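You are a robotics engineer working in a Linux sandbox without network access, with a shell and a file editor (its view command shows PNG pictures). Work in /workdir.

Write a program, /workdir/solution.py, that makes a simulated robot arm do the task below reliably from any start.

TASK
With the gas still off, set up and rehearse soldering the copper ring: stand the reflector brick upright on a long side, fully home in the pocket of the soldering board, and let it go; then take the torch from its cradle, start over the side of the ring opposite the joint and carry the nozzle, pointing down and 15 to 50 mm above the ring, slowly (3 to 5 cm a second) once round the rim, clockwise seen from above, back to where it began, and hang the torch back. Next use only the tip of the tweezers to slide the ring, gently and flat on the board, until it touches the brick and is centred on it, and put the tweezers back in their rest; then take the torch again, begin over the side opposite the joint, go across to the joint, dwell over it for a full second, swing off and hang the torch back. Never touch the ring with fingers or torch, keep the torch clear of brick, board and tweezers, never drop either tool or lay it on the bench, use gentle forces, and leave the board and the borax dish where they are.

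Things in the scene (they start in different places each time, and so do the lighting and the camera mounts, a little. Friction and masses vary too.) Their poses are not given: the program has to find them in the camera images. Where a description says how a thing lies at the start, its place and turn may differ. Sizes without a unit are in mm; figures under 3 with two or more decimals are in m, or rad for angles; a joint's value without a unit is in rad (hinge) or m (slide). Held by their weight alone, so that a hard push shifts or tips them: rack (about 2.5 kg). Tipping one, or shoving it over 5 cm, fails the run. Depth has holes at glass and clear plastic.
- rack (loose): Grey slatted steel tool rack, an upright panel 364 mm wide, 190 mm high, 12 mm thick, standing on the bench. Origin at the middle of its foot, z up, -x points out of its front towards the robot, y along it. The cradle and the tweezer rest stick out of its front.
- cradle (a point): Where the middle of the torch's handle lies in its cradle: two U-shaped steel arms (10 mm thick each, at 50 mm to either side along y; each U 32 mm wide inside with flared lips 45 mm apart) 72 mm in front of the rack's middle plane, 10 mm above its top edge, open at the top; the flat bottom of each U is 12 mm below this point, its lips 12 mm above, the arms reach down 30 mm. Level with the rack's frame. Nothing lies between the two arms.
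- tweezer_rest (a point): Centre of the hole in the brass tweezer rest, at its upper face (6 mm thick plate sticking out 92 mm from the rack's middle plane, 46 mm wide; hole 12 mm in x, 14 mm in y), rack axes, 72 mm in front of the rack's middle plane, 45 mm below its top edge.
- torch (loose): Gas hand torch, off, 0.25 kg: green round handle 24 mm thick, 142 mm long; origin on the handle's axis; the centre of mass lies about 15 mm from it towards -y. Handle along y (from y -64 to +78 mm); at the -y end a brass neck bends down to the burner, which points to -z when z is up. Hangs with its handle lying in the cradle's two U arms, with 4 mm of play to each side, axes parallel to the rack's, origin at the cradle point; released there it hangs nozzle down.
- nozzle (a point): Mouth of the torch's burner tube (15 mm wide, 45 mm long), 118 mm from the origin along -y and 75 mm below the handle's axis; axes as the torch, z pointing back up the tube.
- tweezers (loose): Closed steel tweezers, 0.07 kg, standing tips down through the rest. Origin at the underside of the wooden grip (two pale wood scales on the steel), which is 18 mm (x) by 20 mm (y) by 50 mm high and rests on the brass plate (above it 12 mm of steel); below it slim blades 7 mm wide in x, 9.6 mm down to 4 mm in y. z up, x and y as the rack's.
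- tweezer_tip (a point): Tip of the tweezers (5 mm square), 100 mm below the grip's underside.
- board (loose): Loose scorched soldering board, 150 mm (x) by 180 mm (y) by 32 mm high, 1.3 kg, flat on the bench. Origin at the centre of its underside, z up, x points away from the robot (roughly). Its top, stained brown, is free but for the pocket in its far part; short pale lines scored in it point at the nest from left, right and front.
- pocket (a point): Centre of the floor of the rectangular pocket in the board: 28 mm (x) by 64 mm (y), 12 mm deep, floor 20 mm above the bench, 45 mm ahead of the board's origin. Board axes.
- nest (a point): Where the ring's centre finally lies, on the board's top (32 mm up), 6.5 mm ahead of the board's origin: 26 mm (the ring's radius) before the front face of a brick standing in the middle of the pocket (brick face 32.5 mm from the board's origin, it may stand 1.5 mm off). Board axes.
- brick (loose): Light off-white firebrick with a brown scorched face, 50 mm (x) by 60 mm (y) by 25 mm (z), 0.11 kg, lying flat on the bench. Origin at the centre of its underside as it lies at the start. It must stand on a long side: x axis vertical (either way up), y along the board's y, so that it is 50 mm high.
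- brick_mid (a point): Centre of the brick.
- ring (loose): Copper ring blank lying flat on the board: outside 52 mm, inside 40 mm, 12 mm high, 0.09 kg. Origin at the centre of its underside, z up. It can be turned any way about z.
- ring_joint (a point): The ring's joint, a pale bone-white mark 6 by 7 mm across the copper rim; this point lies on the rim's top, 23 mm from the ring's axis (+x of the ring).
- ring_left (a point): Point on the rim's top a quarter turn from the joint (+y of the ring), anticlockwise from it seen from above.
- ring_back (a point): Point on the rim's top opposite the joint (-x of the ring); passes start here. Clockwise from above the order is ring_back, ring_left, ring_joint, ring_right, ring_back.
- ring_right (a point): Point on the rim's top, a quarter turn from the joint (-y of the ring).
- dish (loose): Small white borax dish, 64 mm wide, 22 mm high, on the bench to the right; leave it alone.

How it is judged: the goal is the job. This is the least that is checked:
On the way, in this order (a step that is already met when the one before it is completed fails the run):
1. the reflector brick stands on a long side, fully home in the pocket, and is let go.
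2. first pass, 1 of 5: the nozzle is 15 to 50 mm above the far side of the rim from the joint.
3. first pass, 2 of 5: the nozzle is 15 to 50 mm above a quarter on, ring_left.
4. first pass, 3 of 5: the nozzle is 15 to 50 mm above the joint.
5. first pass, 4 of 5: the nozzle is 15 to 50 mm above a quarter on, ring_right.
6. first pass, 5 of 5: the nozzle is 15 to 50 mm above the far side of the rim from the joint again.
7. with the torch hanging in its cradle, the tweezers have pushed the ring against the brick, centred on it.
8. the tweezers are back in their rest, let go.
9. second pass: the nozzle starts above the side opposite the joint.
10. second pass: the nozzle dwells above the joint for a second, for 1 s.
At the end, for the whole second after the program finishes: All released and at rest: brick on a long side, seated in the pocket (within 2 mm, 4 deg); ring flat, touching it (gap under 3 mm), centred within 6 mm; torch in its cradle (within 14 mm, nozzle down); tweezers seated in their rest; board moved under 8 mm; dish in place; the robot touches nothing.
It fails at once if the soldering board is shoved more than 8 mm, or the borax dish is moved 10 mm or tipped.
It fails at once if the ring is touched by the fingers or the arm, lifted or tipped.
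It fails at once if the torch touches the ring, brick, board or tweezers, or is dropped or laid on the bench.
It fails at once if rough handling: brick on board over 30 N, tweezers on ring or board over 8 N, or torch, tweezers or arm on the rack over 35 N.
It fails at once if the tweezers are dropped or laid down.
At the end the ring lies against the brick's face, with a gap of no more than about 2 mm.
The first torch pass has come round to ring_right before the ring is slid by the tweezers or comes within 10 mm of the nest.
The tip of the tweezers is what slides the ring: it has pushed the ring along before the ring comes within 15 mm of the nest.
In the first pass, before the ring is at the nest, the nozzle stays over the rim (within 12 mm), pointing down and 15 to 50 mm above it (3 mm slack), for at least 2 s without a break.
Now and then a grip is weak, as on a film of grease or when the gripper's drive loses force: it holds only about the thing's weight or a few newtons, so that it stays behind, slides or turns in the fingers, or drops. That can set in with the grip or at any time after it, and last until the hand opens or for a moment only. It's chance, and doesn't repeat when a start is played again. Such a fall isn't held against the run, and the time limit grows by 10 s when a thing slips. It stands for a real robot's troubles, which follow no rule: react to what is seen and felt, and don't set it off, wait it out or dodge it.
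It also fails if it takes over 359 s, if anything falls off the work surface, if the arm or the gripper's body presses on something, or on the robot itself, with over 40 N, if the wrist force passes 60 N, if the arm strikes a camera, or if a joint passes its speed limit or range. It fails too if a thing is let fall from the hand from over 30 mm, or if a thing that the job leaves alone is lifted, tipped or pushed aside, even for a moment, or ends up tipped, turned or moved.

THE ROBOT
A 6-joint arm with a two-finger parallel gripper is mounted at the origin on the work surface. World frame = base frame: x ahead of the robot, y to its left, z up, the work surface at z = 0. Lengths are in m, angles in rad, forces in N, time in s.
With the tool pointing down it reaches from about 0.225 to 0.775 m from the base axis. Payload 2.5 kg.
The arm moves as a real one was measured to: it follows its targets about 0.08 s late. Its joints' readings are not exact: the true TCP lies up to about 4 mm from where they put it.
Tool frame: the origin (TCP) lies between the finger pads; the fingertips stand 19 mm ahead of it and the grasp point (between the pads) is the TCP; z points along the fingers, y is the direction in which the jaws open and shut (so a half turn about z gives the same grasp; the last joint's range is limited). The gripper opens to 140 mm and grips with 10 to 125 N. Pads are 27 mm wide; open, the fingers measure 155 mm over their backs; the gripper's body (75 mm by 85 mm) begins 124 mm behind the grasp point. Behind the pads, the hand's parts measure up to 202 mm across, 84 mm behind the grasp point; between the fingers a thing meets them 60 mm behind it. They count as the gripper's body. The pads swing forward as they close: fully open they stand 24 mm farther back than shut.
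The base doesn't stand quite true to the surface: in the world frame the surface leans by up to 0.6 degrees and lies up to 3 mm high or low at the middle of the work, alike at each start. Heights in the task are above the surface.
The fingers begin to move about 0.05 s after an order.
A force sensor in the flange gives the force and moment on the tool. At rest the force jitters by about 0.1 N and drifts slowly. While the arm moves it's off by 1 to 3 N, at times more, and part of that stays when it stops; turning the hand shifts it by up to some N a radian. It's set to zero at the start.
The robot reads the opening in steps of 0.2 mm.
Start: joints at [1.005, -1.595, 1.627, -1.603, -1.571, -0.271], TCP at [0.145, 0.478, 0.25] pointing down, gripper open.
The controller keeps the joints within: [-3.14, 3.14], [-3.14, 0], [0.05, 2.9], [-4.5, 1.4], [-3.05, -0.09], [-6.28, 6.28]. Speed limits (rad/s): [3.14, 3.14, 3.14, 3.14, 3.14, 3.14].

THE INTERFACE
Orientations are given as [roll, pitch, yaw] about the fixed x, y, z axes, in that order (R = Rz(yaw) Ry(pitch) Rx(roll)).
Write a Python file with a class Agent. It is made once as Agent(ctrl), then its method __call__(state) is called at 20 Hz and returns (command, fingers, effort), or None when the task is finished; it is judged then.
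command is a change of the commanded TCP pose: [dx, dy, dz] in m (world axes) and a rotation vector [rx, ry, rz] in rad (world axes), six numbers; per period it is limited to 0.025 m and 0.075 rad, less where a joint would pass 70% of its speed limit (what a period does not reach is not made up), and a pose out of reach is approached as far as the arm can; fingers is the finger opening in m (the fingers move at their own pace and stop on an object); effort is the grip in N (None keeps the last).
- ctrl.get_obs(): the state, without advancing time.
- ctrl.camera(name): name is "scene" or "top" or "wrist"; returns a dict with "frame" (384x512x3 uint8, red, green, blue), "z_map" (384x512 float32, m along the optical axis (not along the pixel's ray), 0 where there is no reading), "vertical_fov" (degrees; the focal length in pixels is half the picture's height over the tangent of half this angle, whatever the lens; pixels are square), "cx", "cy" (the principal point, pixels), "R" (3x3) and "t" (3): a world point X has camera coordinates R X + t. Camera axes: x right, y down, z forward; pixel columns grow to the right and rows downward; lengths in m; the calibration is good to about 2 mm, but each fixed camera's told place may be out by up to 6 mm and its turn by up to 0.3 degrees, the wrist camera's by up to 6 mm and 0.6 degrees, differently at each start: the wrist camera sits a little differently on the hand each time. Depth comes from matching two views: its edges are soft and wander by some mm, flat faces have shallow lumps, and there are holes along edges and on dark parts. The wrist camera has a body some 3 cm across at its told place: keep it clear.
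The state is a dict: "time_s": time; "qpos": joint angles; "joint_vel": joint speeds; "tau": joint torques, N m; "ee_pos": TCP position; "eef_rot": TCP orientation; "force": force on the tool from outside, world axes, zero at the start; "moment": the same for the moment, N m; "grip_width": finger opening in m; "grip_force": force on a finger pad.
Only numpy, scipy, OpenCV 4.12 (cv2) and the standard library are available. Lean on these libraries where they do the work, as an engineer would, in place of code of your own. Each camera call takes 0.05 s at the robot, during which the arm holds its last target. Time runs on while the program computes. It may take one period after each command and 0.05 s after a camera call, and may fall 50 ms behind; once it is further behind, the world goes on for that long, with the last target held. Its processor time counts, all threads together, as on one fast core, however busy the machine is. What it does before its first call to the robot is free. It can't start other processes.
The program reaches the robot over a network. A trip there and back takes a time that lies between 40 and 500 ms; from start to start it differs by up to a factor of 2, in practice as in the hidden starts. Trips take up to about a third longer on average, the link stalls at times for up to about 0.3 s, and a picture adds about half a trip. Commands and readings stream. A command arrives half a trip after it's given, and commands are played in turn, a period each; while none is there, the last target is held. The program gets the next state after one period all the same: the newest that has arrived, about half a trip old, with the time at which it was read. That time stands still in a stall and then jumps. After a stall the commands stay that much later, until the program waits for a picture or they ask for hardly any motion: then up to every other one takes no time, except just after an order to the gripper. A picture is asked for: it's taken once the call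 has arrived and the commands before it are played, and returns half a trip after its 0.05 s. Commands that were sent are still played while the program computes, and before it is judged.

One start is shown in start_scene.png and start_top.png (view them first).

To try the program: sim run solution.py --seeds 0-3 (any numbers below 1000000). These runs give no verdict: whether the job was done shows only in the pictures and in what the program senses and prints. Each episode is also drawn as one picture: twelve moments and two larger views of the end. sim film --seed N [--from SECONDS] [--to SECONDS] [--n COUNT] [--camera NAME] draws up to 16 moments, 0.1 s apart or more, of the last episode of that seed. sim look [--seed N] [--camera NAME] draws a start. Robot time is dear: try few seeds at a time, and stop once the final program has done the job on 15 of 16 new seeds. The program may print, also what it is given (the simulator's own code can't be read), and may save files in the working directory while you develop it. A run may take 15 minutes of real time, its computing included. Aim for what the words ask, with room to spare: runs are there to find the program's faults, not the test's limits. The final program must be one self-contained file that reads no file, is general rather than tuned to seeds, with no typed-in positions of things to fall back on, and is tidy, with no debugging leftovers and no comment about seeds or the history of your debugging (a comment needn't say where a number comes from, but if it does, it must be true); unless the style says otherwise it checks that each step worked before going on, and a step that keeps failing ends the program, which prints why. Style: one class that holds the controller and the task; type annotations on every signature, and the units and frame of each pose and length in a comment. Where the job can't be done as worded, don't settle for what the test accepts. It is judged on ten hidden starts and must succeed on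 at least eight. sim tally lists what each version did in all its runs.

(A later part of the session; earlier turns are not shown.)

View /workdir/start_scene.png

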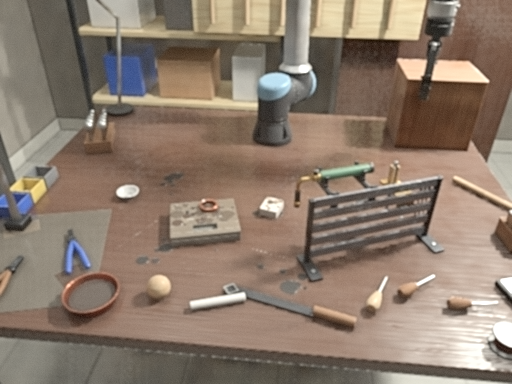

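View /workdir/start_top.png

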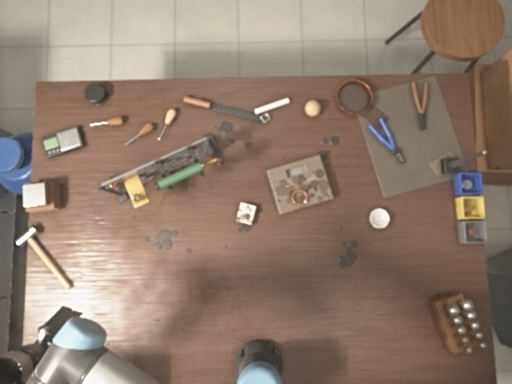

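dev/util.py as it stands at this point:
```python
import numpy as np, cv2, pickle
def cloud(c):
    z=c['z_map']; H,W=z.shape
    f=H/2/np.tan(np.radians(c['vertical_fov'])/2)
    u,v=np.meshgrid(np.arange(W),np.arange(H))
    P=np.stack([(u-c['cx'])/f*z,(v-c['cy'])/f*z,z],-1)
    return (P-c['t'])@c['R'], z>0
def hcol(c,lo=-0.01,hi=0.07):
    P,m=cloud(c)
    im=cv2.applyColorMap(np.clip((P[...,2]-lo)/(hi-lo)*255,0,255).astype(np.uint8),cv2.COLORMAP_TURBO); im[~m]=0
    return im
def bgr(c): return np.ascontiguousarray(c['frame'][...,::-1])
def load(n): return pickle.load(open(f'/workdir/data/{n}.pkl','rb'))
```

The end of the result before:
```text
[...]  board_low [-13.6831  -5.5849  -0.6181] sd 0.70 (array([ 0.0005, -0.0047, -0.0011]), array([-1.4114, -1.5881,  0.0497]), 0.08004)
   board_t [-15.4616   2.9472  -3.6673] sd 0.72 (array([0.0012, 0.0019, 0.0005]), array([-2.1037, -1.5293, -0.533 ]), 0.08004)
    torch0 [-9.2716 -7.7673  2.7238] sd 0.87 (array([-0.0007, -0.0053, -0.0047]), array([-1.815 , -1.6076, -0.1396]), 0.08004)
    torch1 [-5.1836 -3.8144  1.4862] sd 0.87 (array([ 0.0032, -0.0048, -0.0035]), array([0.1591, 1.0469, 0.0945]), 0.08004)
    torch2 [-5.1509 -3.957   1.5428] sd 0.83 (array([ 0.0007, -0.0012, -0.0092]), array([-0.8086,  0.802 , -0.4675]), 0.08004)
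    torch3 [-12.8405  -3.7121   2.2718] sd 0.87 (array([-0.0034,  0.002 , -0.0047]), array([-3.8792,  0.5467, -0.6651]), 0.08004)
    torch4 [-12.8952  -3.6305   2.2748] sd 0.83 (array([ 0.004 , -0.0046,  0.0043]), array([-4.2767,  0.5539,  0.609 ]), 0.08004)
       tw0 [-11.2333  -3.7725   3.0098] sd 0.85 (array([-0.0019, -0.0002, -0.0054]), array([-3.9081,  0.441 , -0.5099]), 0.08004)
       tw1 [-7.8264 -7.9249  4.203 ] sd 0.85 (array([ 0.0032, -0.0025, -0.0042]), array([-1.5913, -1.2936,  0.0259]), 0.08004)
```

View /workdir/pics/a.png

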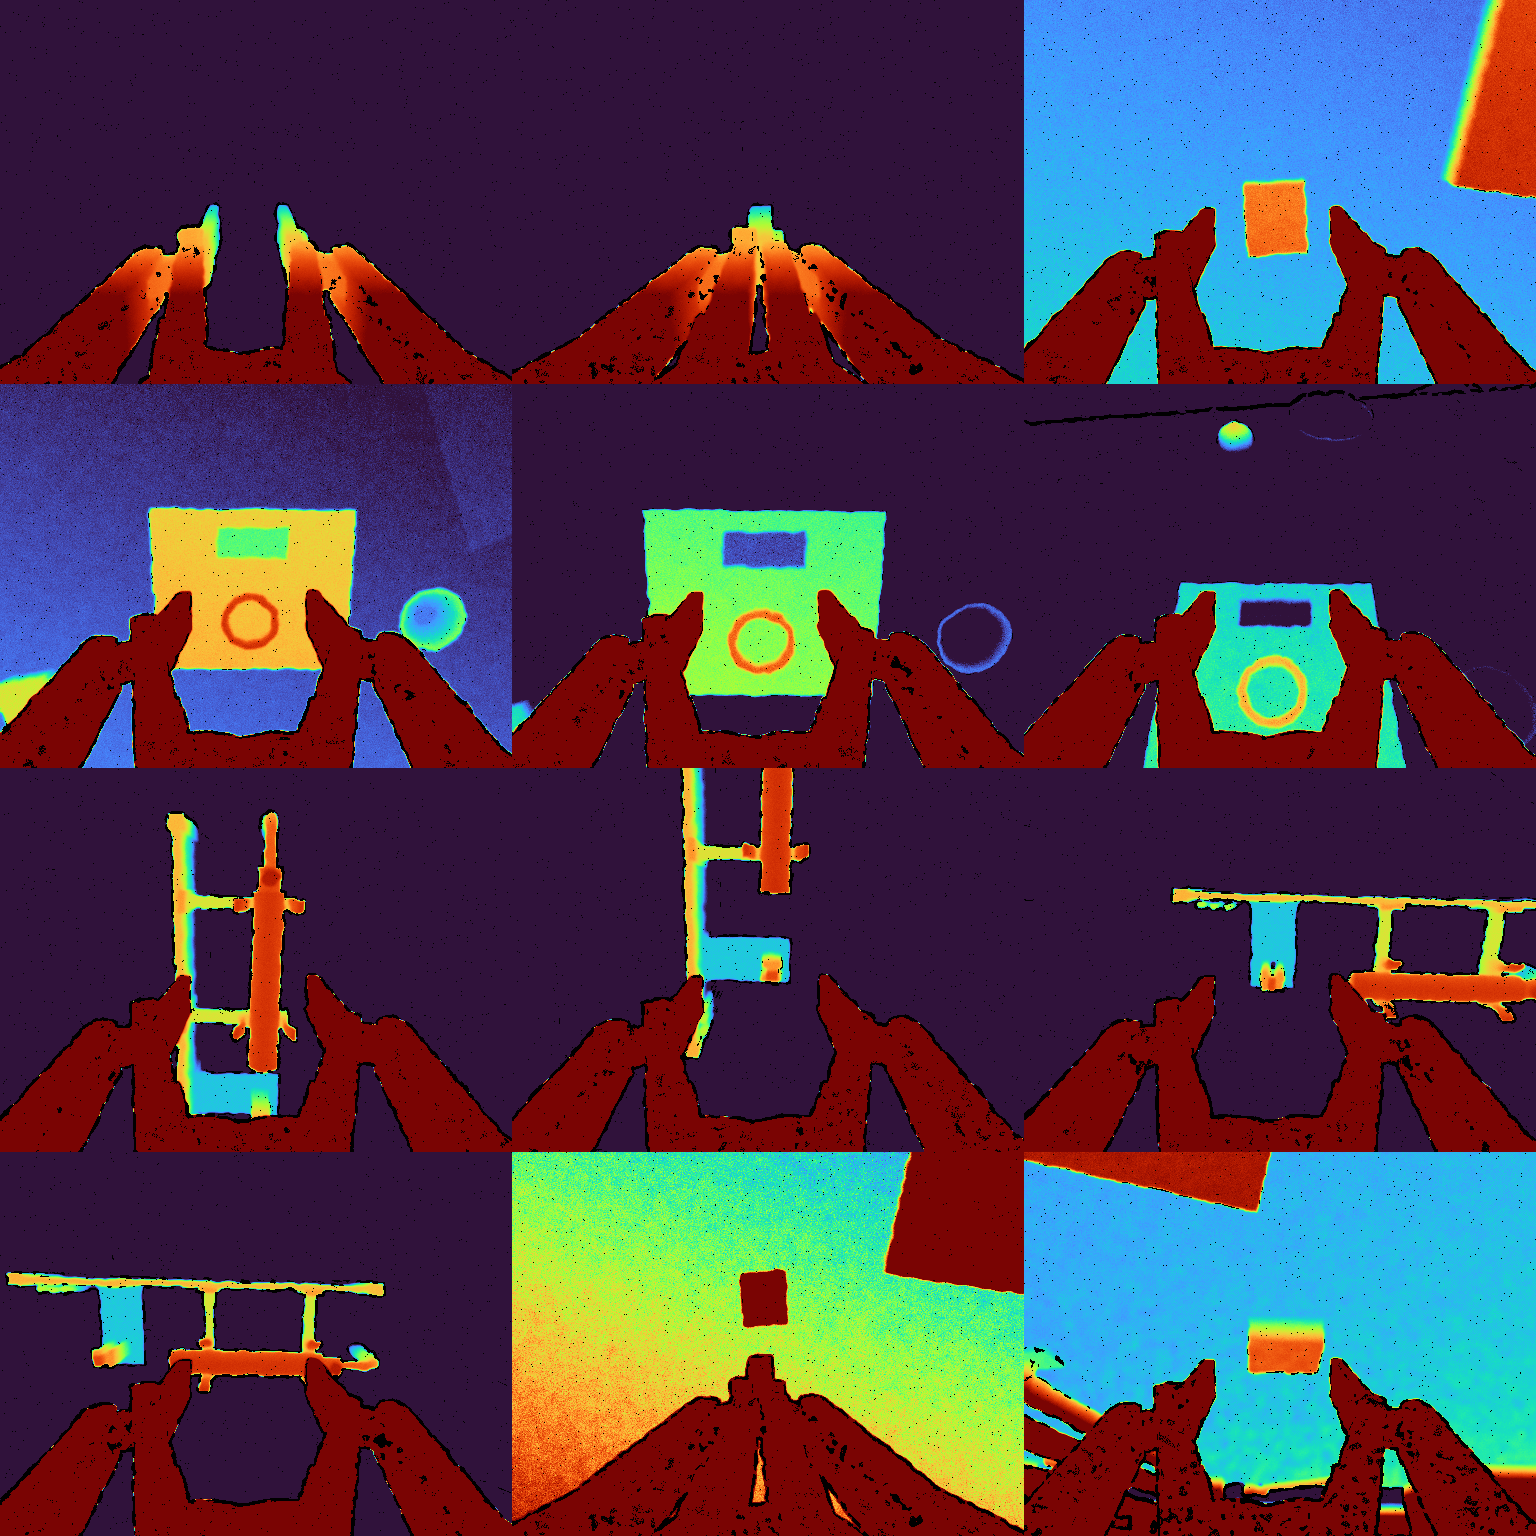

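```bash
cd /workdir/dev; cat > v5.py <<'EOF'
from util import *
d=load('ex6174')['pics']; e=load('ex16060')['pics']
def cr(c,x,y,w=128,h=128,k=4): return cv2.resize(bgr(c)[y:y+h,x:x+w],None,fx=k,fy=k,interpolation=cv2.INTER_CUBIC)
ims=[cr(d['torch4'],200,30),cr(d['torch0'],290,130),cr(d['torch0'],60,110),cr(d['tw0'],170,120),cr(e['tw1'],190,120),cr(e['board_low'],190,140),cr(d['f0'],190,180),cr(e['torch4'],190,30),cr(d['torch4'],190,230)]
cv2.imwrite('/workdir/pics/a.png',np.vstack([np.hstack(ims[i:i+3]) for i in range(0,len(ims),3)]))
L=load('ex16060')['log']
t=np.array([l[0]['time_s'] for l in L]); F=np.array([l[0]['force'] for l in L]); p=np.array([l[0]['ee_pos'] for l in L]); pc=np.array([l[1] for l in L])
im=np.full((700,1600,3),255,np.uint8)
for k,col in enumerate([(0,0,255),(0,160,0),(255,0,0)]):
    cv2.polylines(im,[np.c_[np.arange(len(t))*1600/len(t),250-F[:,k]*20].astype(np.int32)],False,col)
    cv2.polylines(im,[np.c_[np.arange(len(t))*1600/len(t),650-p[:,k]*200-50].astype(np.int32)],False,col)
cv2.imwrite('/workdir/pics/b.png',im)
np.set_printoptions(precision=4,suppress=True,linewidth=160)
for i in list(range(0,12))+list(range(66,100)): print(i,t[i],pc[i],p[i],L[i][0]['grip_width'])
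EOF
python3 v5.py; cd ..; sim look --seed 20 --camera top
```

View /workdir/pics/a.png

View /workdir/pics/b.png

```text
0 0.0 [0.1453 0.4784 0.2502] [0.1453 0.4784 0.2502] 0.14007
1 0.8667 [0.1456 0.478  0.2503] [0.1453 0.4784 0.2502] 0.14007
2 0.9083 [0.1466 0.4766 0.2505] [0.1453 0.4784 0.2502] 0.14007
3 0.9583 [0.1483 0.4744 0.2509] [0.1453 0.4784 0.2502] 0.14007
4 1.0 [0.1505 0.4713 0.2515] [0.1453 0.4784 0.2502] 0.14007
5 1.0667 [0.1533 0.4675 0.2521] [0.1453 0.4784 0.2502] 0.14007
6 1.1083 [0.1566 0.463  0.253 ] [0.1453 0.4784 0.2502] 0.14007
7 1.1583 [0.1604 0.4578 0.2539] [0.1454 0.4783 0.2502] 0.14007
8 1.2167 [0.1647 0.452  0.2549] [0.1458 0.4777 0.2503] 0.14007
9 1.2667 [0.1694 0.4456 0.2561] [0.1467 0.4764 0.2505] 0.14007
10 1.3083 [0.1746 0.4386 0.2573] [0.148  0.4747 0.2508] 0.14007
11 1.35 [0.18   0.4311 0.2587] [0.1497 0.4723 0.2512] 0.14007
66 4.1167 [0.4096 0.1256 0.2   ] [0.4026 0.1342 0.2115] 0.14007
67 4.1583 [0.4096 0.1256 0.2   ] [0.4048 0.1315 0.2079] 0.14007
68 4.2167 [0.4096 0.1256 0.2   ] [0.4071 0.1285 0.2038] 0.14007
69 4.2667 [0.4096 0.1256 0.2   ] [0.4085 0.1268 0.2016] 0.14007
70 4.3083 [0.4096 0.1256 0.2   ] [0.4091 0.126  0.2005] 0.14007
71 4.3667 [0.4096 0.1256 0.2   ] [0.4094 0.1256 0.2   ] 0.14007
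72 4.4167 [0.4096 0.1256 0.2   ] [0.4095 0.1255 0.1999] 0.14007
73 4.4667 [0.4096 0.1256 0.2   ] [0.4096 0.1255 0.2   ] 0.14007
74 4.5167 [0.4096 0.1256 0.2   ] [0.4096 0.1256 0.2   ] 0.14007
75 4.5667 [0.4096 0.1256 0.2   ] [0.4096 0.1256 0.2   ] 0.14007
76 4.6083 [0.4096 0.1256 0.2   ] [0.4096 0.1256 0.2   ] 0.14007
77 4.6667 [0.4096 0.1256 0.2   ] [0.4096 0.1256 0.2   ] 0.14007
78 4.7167 [0.4096 0.1256 0.2   ] [0.4096 0.1256 0.2   ] 0.14007
79 4.7667 [0.4096 0.1256 0.2   ] [0.4096 0.1256 0.2   ] 0.14007
80 4.8 [0.4096 0.1256 0.2   ] [0.4096 0.1256 0.2   ] 0.14007
81 4.8333 [0.4096 0.1256 0.2   ] [0.4096 0.1256 0.2   ] 0.14007
82 4.9083 [0.4096 0.1256 0.2   ] [0.4096 0.1256 0.2   ] 0.14007
83 4.9667 [0.4096 0.1256 0.2   ] [0.4096 0.1256 0.2   ] 0.14007
84 5.0167 [0.4096 0.1256 0.2   ] [0.4096 0.1256 0.2   ] 0.14007
85 5.0667 [0.4096 0.1256 0.2   ] [0.4096 0.1256 0.2   ] 0.14007
86 5.1167 [0.4096 0.1256 0.2   ] [0.4096 0.1256 0.2   ] 0.14007
87 5.1583 [0.4096 0.1256 0.2   ] [0.4096 0.1256 0.2   ] 0.14007
88 5.1917 [0.4096 0.1256 0.2   ] [0.4096 0.1256 0.2   ] 0.14007
89 5.7583 [0.4096 0.1256 0.2   ] [0.4096 0.1256 0.2   ] 0.14007
90 5.8 [0.4096 0.1256 0.2   ] [0.4096 0.1256 0.2   ] 0.14007
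91 5.8583 [0.4096 0.1256 0.2   ] [0.4096 0.1256 0.2   ] 0.14007
92 5.9 [0.4096 0.1256 0.2   ] [0.4096 0.1256 0.2   ] 0.14007
93 5.9583 [0.4096 0.1256 0.2   ] [0.4096 0.1256 0.2   ] 0.14007
94 6.0083 [0.4096 0.1256 0.2   ] [0.4096 0.1256 0.2   ] 0.14007
95 6.0583 [0.4096 0.1256 0.2   ] [0.4096 0.1256 0.2   ] 0.14007
96 6.1083 [0.4096 0.1256 0.2   ] [0.4096 0.1256 0.2   ] 0.14007
97 6.1583 [0.4096 0.1256 0.2   ] [0.4096 0.1256 0.2   ] 0.13593
98 6.2083 [0.4096 0.1256 0.2   ] [0.4096 0.1256 0.2   ] 0.12397
99 6.25 [0.4096 0.1256 0.2   ] [0.4096 0.1256 0.2   ] 0.11362
picture: /workdir/pics/look_1.png
```

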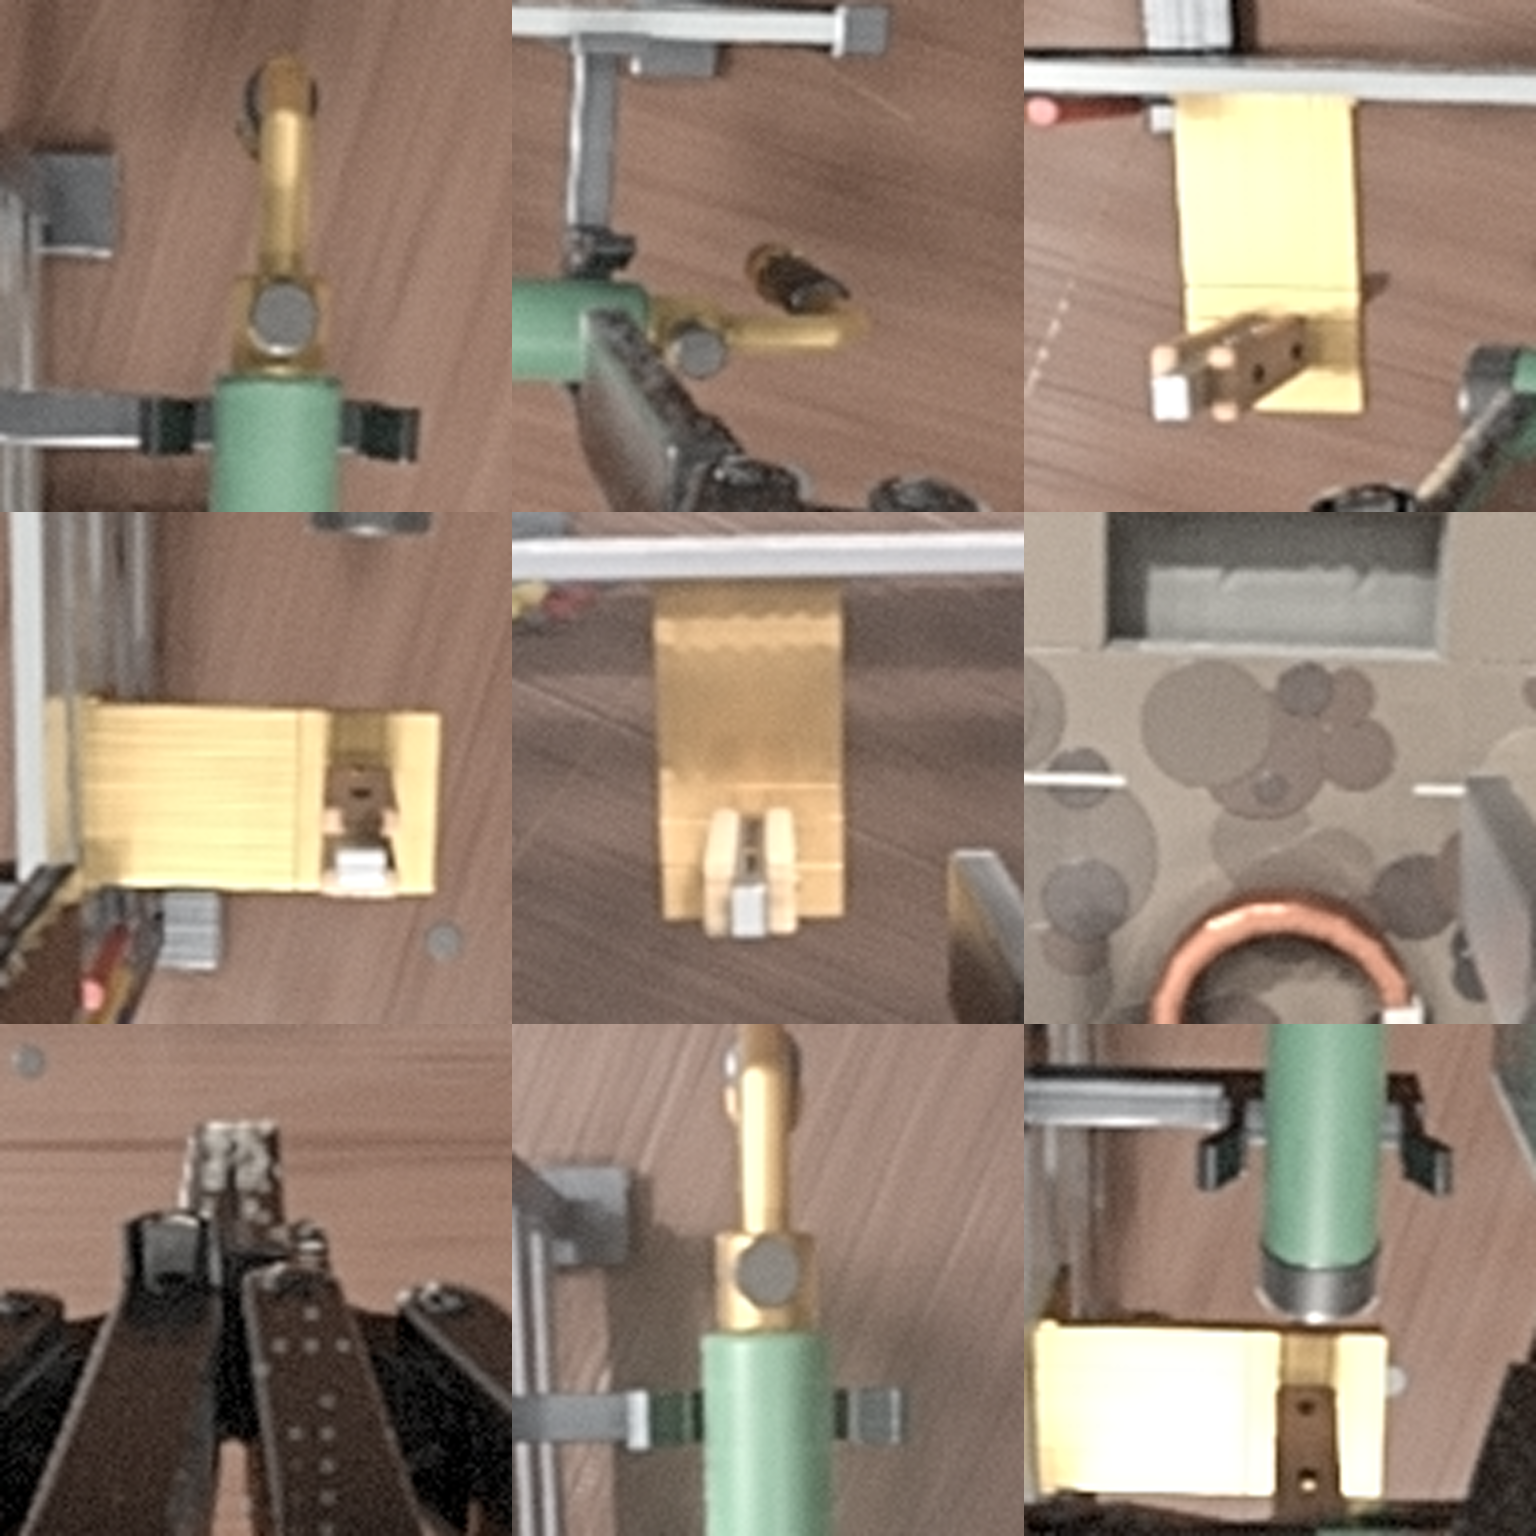

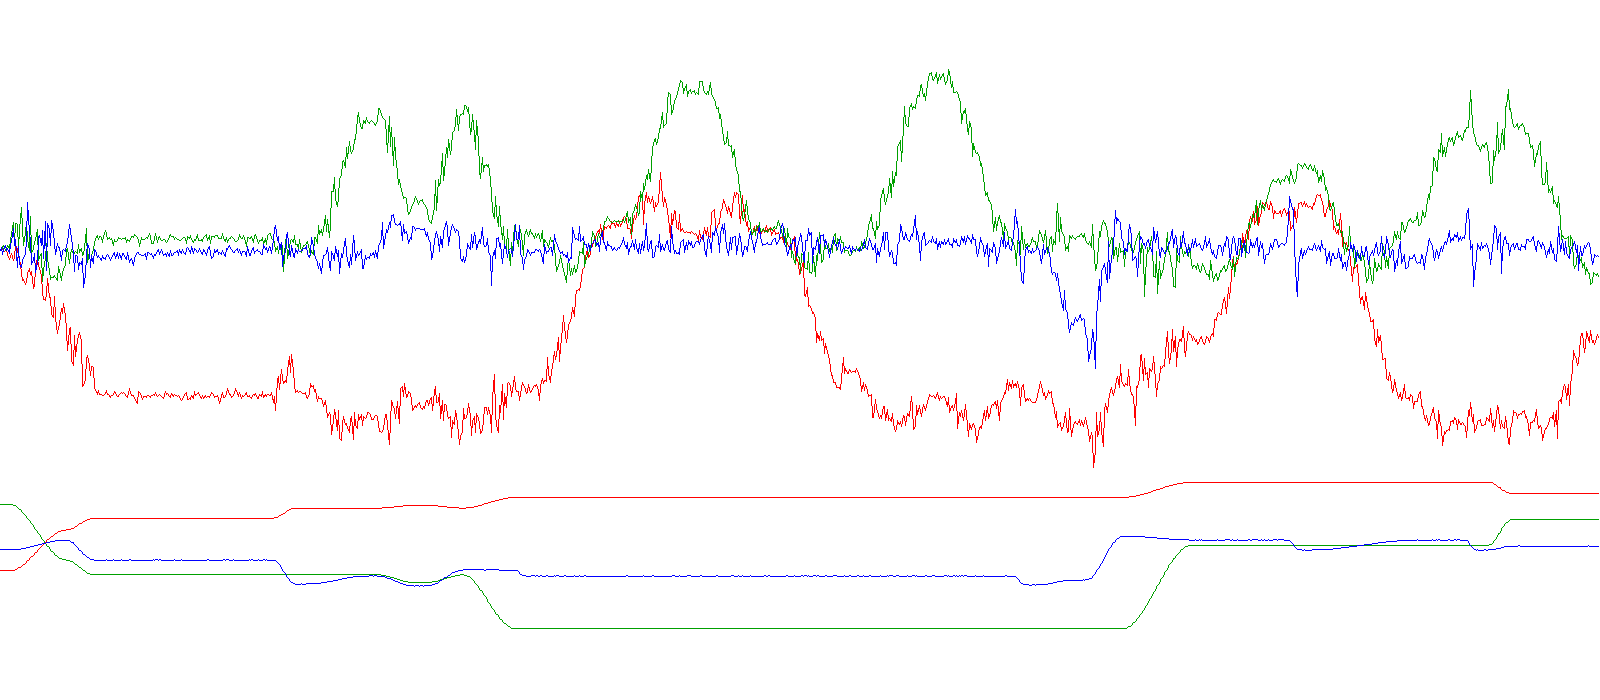

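```bash
cd /workdir; for s in $(seq 21 49); do sim look --seed $s --camera top; done | tail -2; cd dev; cat > v6.py <<'EOF'
from util import *
import glob
ims=[cv2.imread(f'/workdir/pics/look_{i}.png') for i in range(1,31)]
print(ims[0].shape)
k=ims[0].shape[1]/512
ims=[cv2.resize(im[int(110*k):int(270*k),int(80*k):int(400*k)],(320,160),interpolation=cv2.INTER_AREA) for im in ims]
cv2.imwrite('/workdir/pics/a.png',np.vstack([np.hstack(ims[i:i+5]) for i in range(0,30,5)]))
EOF
python3 v6.py
cat > fitp.py <<'EOF'
from util import *
from scipy.spatial.transform import Rotation as Rot
from scipy import ndimage
np.set_printoptions(precision=2,suppress=True,linewidth=170)
def pose(p=(0,0,0),rv=(0,0,0)):
    T=np.eye(4); T[:3,:3]=Rot.from_rotvec(rv).as_matrix(); T[:3,3]=p; return T
def app(T,p): return p@T[:3,:3].T+T[:3,3]
def view(c,corr=np.eye(4),s=1.):
    T=np.eye(4); T[:3,:3]=c['R'].T; T[:3,3]=-c['R'].T@c['t']; T=T@corr
    z=c['z_map']*s; f=192/np.tan(np.radians(c['vertical_fov'])/2)
    v,u=np.indices(z.shape); P=np.stack([(u-c['cx'])/f*z,(v-c['cy'])/f*z,z],-1)
    P[z==0]=np.nan
    return dict(T=T,z=z,f=f,c=np.array([c['cx'],c['cy']]),P=app(T,P),rgb=cv2.GaussianBlur(c['frame'].astype(np.float32),(0,0),.6),near=cv2.erode(np.where(z>0,z,9).astype(np.float32),np.ones((7,7))))
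def proj(V,p):
    q=app(np.linalg.inv(V['T']),p); return q[...,:2]/q[...,2:]*V['f']+V['c'],q[...,2]
def quad(c,a,b,step):
    c,a,b=map(np.array,(c,a,b)); la,lb=np.linalg.norm(a),np.linalg.norm(b); n=np.cross(a,b)/la/lb
    def sp(l,ins): 
        l2=max(l-ins,0); return np.linspace(-l2,l2,int(2*l2/step)+1)/l if l2*2>=step else np.zeros(1)
    F=[np.r_[c+i*a+j*b,n,0,0,0] for i in sp(la,2.5) for j in sp(lb,2.5)]
    E=[np.r_[c+i*u+s*w,n,u/l] for u,w,l in((a,b,la),(b,a,lb)) for s in(-1,1) for i in np.linspace(-l+1.5,l-1.5,max(int(l),2))/l]
    M=np.array(F+E); M[:,:3]/=1000; return M
def box(c,size,step):
    h=np.diag(size)/2; return np.vstack([quad(c+s*h[k],s*h[(k+1)%3],h[(k+2)%3],step) for k in range(3) for s in(-1,1)])
def fit(V,M,T,gates=(8,5,3,2,2),dbg=None):
    T=T.copy(); edge=M[:,6:].any(1)
    for g in np.array(gates)/1000:
        p=app(T,M[:,:3]); n=M[:,3:6]@T[:3,:3].T; ray=p-V['T'][:3,3]; ray/=np.linalg.norm(ray,axis=1)[:,None]
        uv,z=proj(V,p); ok=((n*ray).sum(1)<-.12)&(uv>4).all(1)&(uv<[507,379]).all(1)
        iu,iv=np.clip(np.rint(uv),0,[511,383]).astype(int).T
        ok&=V['near'][iv,iu]>z-.02-g
        f=ok&~edge; d=((V['P'][iv,iu]-p)*n).sum(1); f0=f&np.isfinite(d); f=f0&(abs(d)<g)
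        e=np.flatnonzero(ok&edge); m=np.cross(M[e,6:]@T[:3,:3].T,ray[e]); m/=np.linalg.norm(m,axis=1)[:,None]
        s=np.arange(-g-.001,g+.00101,.00025)
        q=proj(V,p[e,None]+s[:,None]*m[:,None])[0].astype(np.float32)
        prof=cv2.remap(V['rgb'],q[...,0],q[...,1],cv2.INTER_CUBIC)
        gr=np.linalg.norm(prof[:,6:]-prof[:,:-6],axis=2); j=(gr*np.exp(-.5*(s[3:-3]/g)**2*.5)).argmax(1); good=(gr[np.arange(len(e)),j]>8)&(j>0)&(j<gr.shape[1]-1)
        d[e]=s[3:-3][j]; n[e]=m; use=f.copy(); use[e[good]]=True
        c=p[use].mean(0); J=np.c_[n[use],np.cross(p[use]-c,n[use])]; r=d[use]; x=np.zeros(6)
        for _ in range(5):
            w=1/(1+((r-J@x)/(g/3))**2); x=np.linalg.solve(J.T@(J*w[:,None])+np.diag([.01]*3+[1e-5]*3),J.T@(w*r))
        T=pose(c+x[:3],x[3:])@pose(-c)@T
    if dbg is not None:
        im=cv2.resize(V['rgb'][...,::-1].astype(np.uint8),None,fx=3,fy=3,interpolation=cv2.INTER_CUBIC)
        for i in np.flatnonzero(ok):
            cv2.circle(im,tuple(np.rint(uv[i]*3+1).astype(int)),1,((0,255,0) if edge[i] else (255,100,0)) if use[i] else (0,0,255),-1)
        dbg.append(im)
    return T,(f.sum(),f0.sum(),good.sum(),len(e),np.median(abs(d[f]))*1000,np.median(abs(d[e[good]]))*1000)
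B=np.vstack([quad([0,0,32],[75,0,0],[0,90,0],5),quad([45,0,32],[14,0,0],[0,32,0],50)])
if __name__=='__main__':
  from scipy.optimize import least_squares
  for key,b in (('ex6174',(.5195,-.2102,-.14)),('ex16060',(.513,-.1443,-.09)),('ex19534',(.5355,-.1075,.155))):
    d=load(key)['pics']; dbg=[]; names=['board0','board1','board2','board5','board_low','board_t']
    corr=np.eye(4); s=1
    for it in range(3):
      obs=[]
      for n in names:
        V=view(d[n],corr,s); T,q=fit(V,B,pose([b[0],b[1],0],[0,0,b[2]]),(14,10,8,5,3,2,2),dbg)
        if it==2: print('%10s'%n,app(T,np.array([.045,0,.032]))*1000,Rot.from_matrix(T[:3,:3]).as_euler('xyz')*1000,np.array(q))
        obs.append((view(d[n])['T'],np.linalg.inv(V['T'])@T))
      pts=np.array([[x,y,.032] for x in(-.075,.075) for y in(-.09,.09)])
      def res(x):
        W=np.array([app(C@pose([x[0],x[1],0],[x[2],x[3],0]),app(O,pts)*(1+x[4])/s) for C,O in obs[:5]]); return (W-W.mean(0)).ravel()
      x=least_squares(res,np.zeros(5)).x; corr=pose([x[0],x[1],0],[x[2],x[3],0]); s=1+x[4]; print(key,x*1000,res(x).std()*1000)
    pickle.dump((corr,s),open(f'/workdir/data/{key}_cal.pkl','wb'))
  cv2.imwrite('/workdir/pics/b.png',np.hstack([dbg[-6][200:1000,400:1150],dbg[-1][352:1152,400:1150]]))
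EOF
time python3 fitp.py
```

View /workdir/pics/a.png

View /workdir/pics/b.png

```text
picture: /workdir/pics/look_29.png
picture: /workdir/pics/look_30.png
(384, 512, 3)
ex6174 [-2.9  -2.74  3.34  9.    4.32] 0.20056370465074222
ex6174 [-2.99 -2.22  4.57  9.11  3.9 ] 0.10682499713046552
    board0 [ 555.5  -218.2    33.27] [  -3.48   15.69 -147.08] [734.   884.   348.   349.     0.5    0.25]
    board1 [ 555.5  -218.4    33.28] [  -2.38   15.2  -147.86] [817.   947.   327.   328.     0.49   0.25]
    board2 [ 555.47 -218.03   33.26] [  -3.66   15.64 -146.1 ] [772.   921.   357.   360.     0.53   0.25]
    board5 [ 555.58 -218.13   33.18] [  -3.29   16.47 -147.38] [808.   955.   343.   343.     0.51   0.25]
 board_low [ 555.66 -218.     33.28] [  -1.57   15.27 -145.91] [696.   832.   323.   324.     0.47   0.25]
   board_t [ 555.99 -217.79   31.65] [  -2.09   14.51 -152.17] [424.   571.   260.   260.     0.5    0.25]
ex6174 [-2.98 -2.24  4.47  9.12  3.6 ] 0.10239453071018015
ex16060 [ 3.99 -0.99  5.79  2.65 -3.84] 0.1928920470418797
ex16060 [ 4.11 -1.28  5.14  2.35 -4.14] 0.11986687911115866
    board0 [ 555.17 -156.59   32.7 ] [  -3.72   15.99 -119.99] [745.   898.   348.   348.     0.51   0.25]
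    board1 [ 555.22 -156.63   32.76] [  -2.3    14.54 -120.08] [823.   940.   304.   309.     0.5    0.25]
    board2 [ 555.09 -156.69   32.82] [  -2.61   13.9  -120.9 ] [766.   903.   345.   354.     0.5    0.25]
    board5 [ 554.99 -156.36   32.9 ] [  -4.61   13.01 -119.  ] [812.   945.   330.   334.     0.5    0.25]
 board_low [ 555.28 -156.38   32.75] [  -1.92   15.25 -120.33] [704.   843.   328.   335.     0.46   0.  ]
   board_t [ 555.94 -155.89   31.36] [  -2.44   14.79 -124.55] [506.   623.   249.   257.     0.49   0.25]
ex16060 [ 4.1  -1.28  5.18  2.35 -4.12] 0.12186037431312487
ex19534 [  2.09   6.23   2.2    0.05 -79.43] 4.333721336542554
ex19534 [  30.36   22.27   37.39 -112.59 -253.73] 9.594032554019906
numpy/_core/fromnumeric.py:3860: RuntimeWarning: Mean of empty slice.
  return _methods._mean(a, axis=axis, dtype=dtype,
numpy/_core/_methods.py:144: RuntimeWarning: invalid value encountered in scalar divide
  ret = ret.dtype.type(ret / rcount)
Traceback (most recent call last):
  File "/workdir/dev/fitp.py", line 58, in <module>
    V=view(d[n],corr,s); T,q=fit(V,B,pose([b[0],b[1],0],[0,0,b[2]]),(14,10,8,5,3,2,2),dbg)
                             ~~~^^^^^^^^^^^^^^^^^^^^^^^^^^^^^^^^^^^^^^^^^^^^^^^^^^^^^^^^^^
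  File "/workdir/dev/fitp.py", line 36, in fit
    prof=cv2.remap(V['rgb'],q[...,0],q[...,1],cv2.INTER_CUBIC)
cv2.error: OpenCV(4.12.0) /io/opencv/modules/imgproc/src/imgwarp.cpp:1703: error: (-215:Assertion failed) !_map1.empty() in function 'remap'


real	0m4.186s
user	0m3.723s
sys	0m1.064s
```

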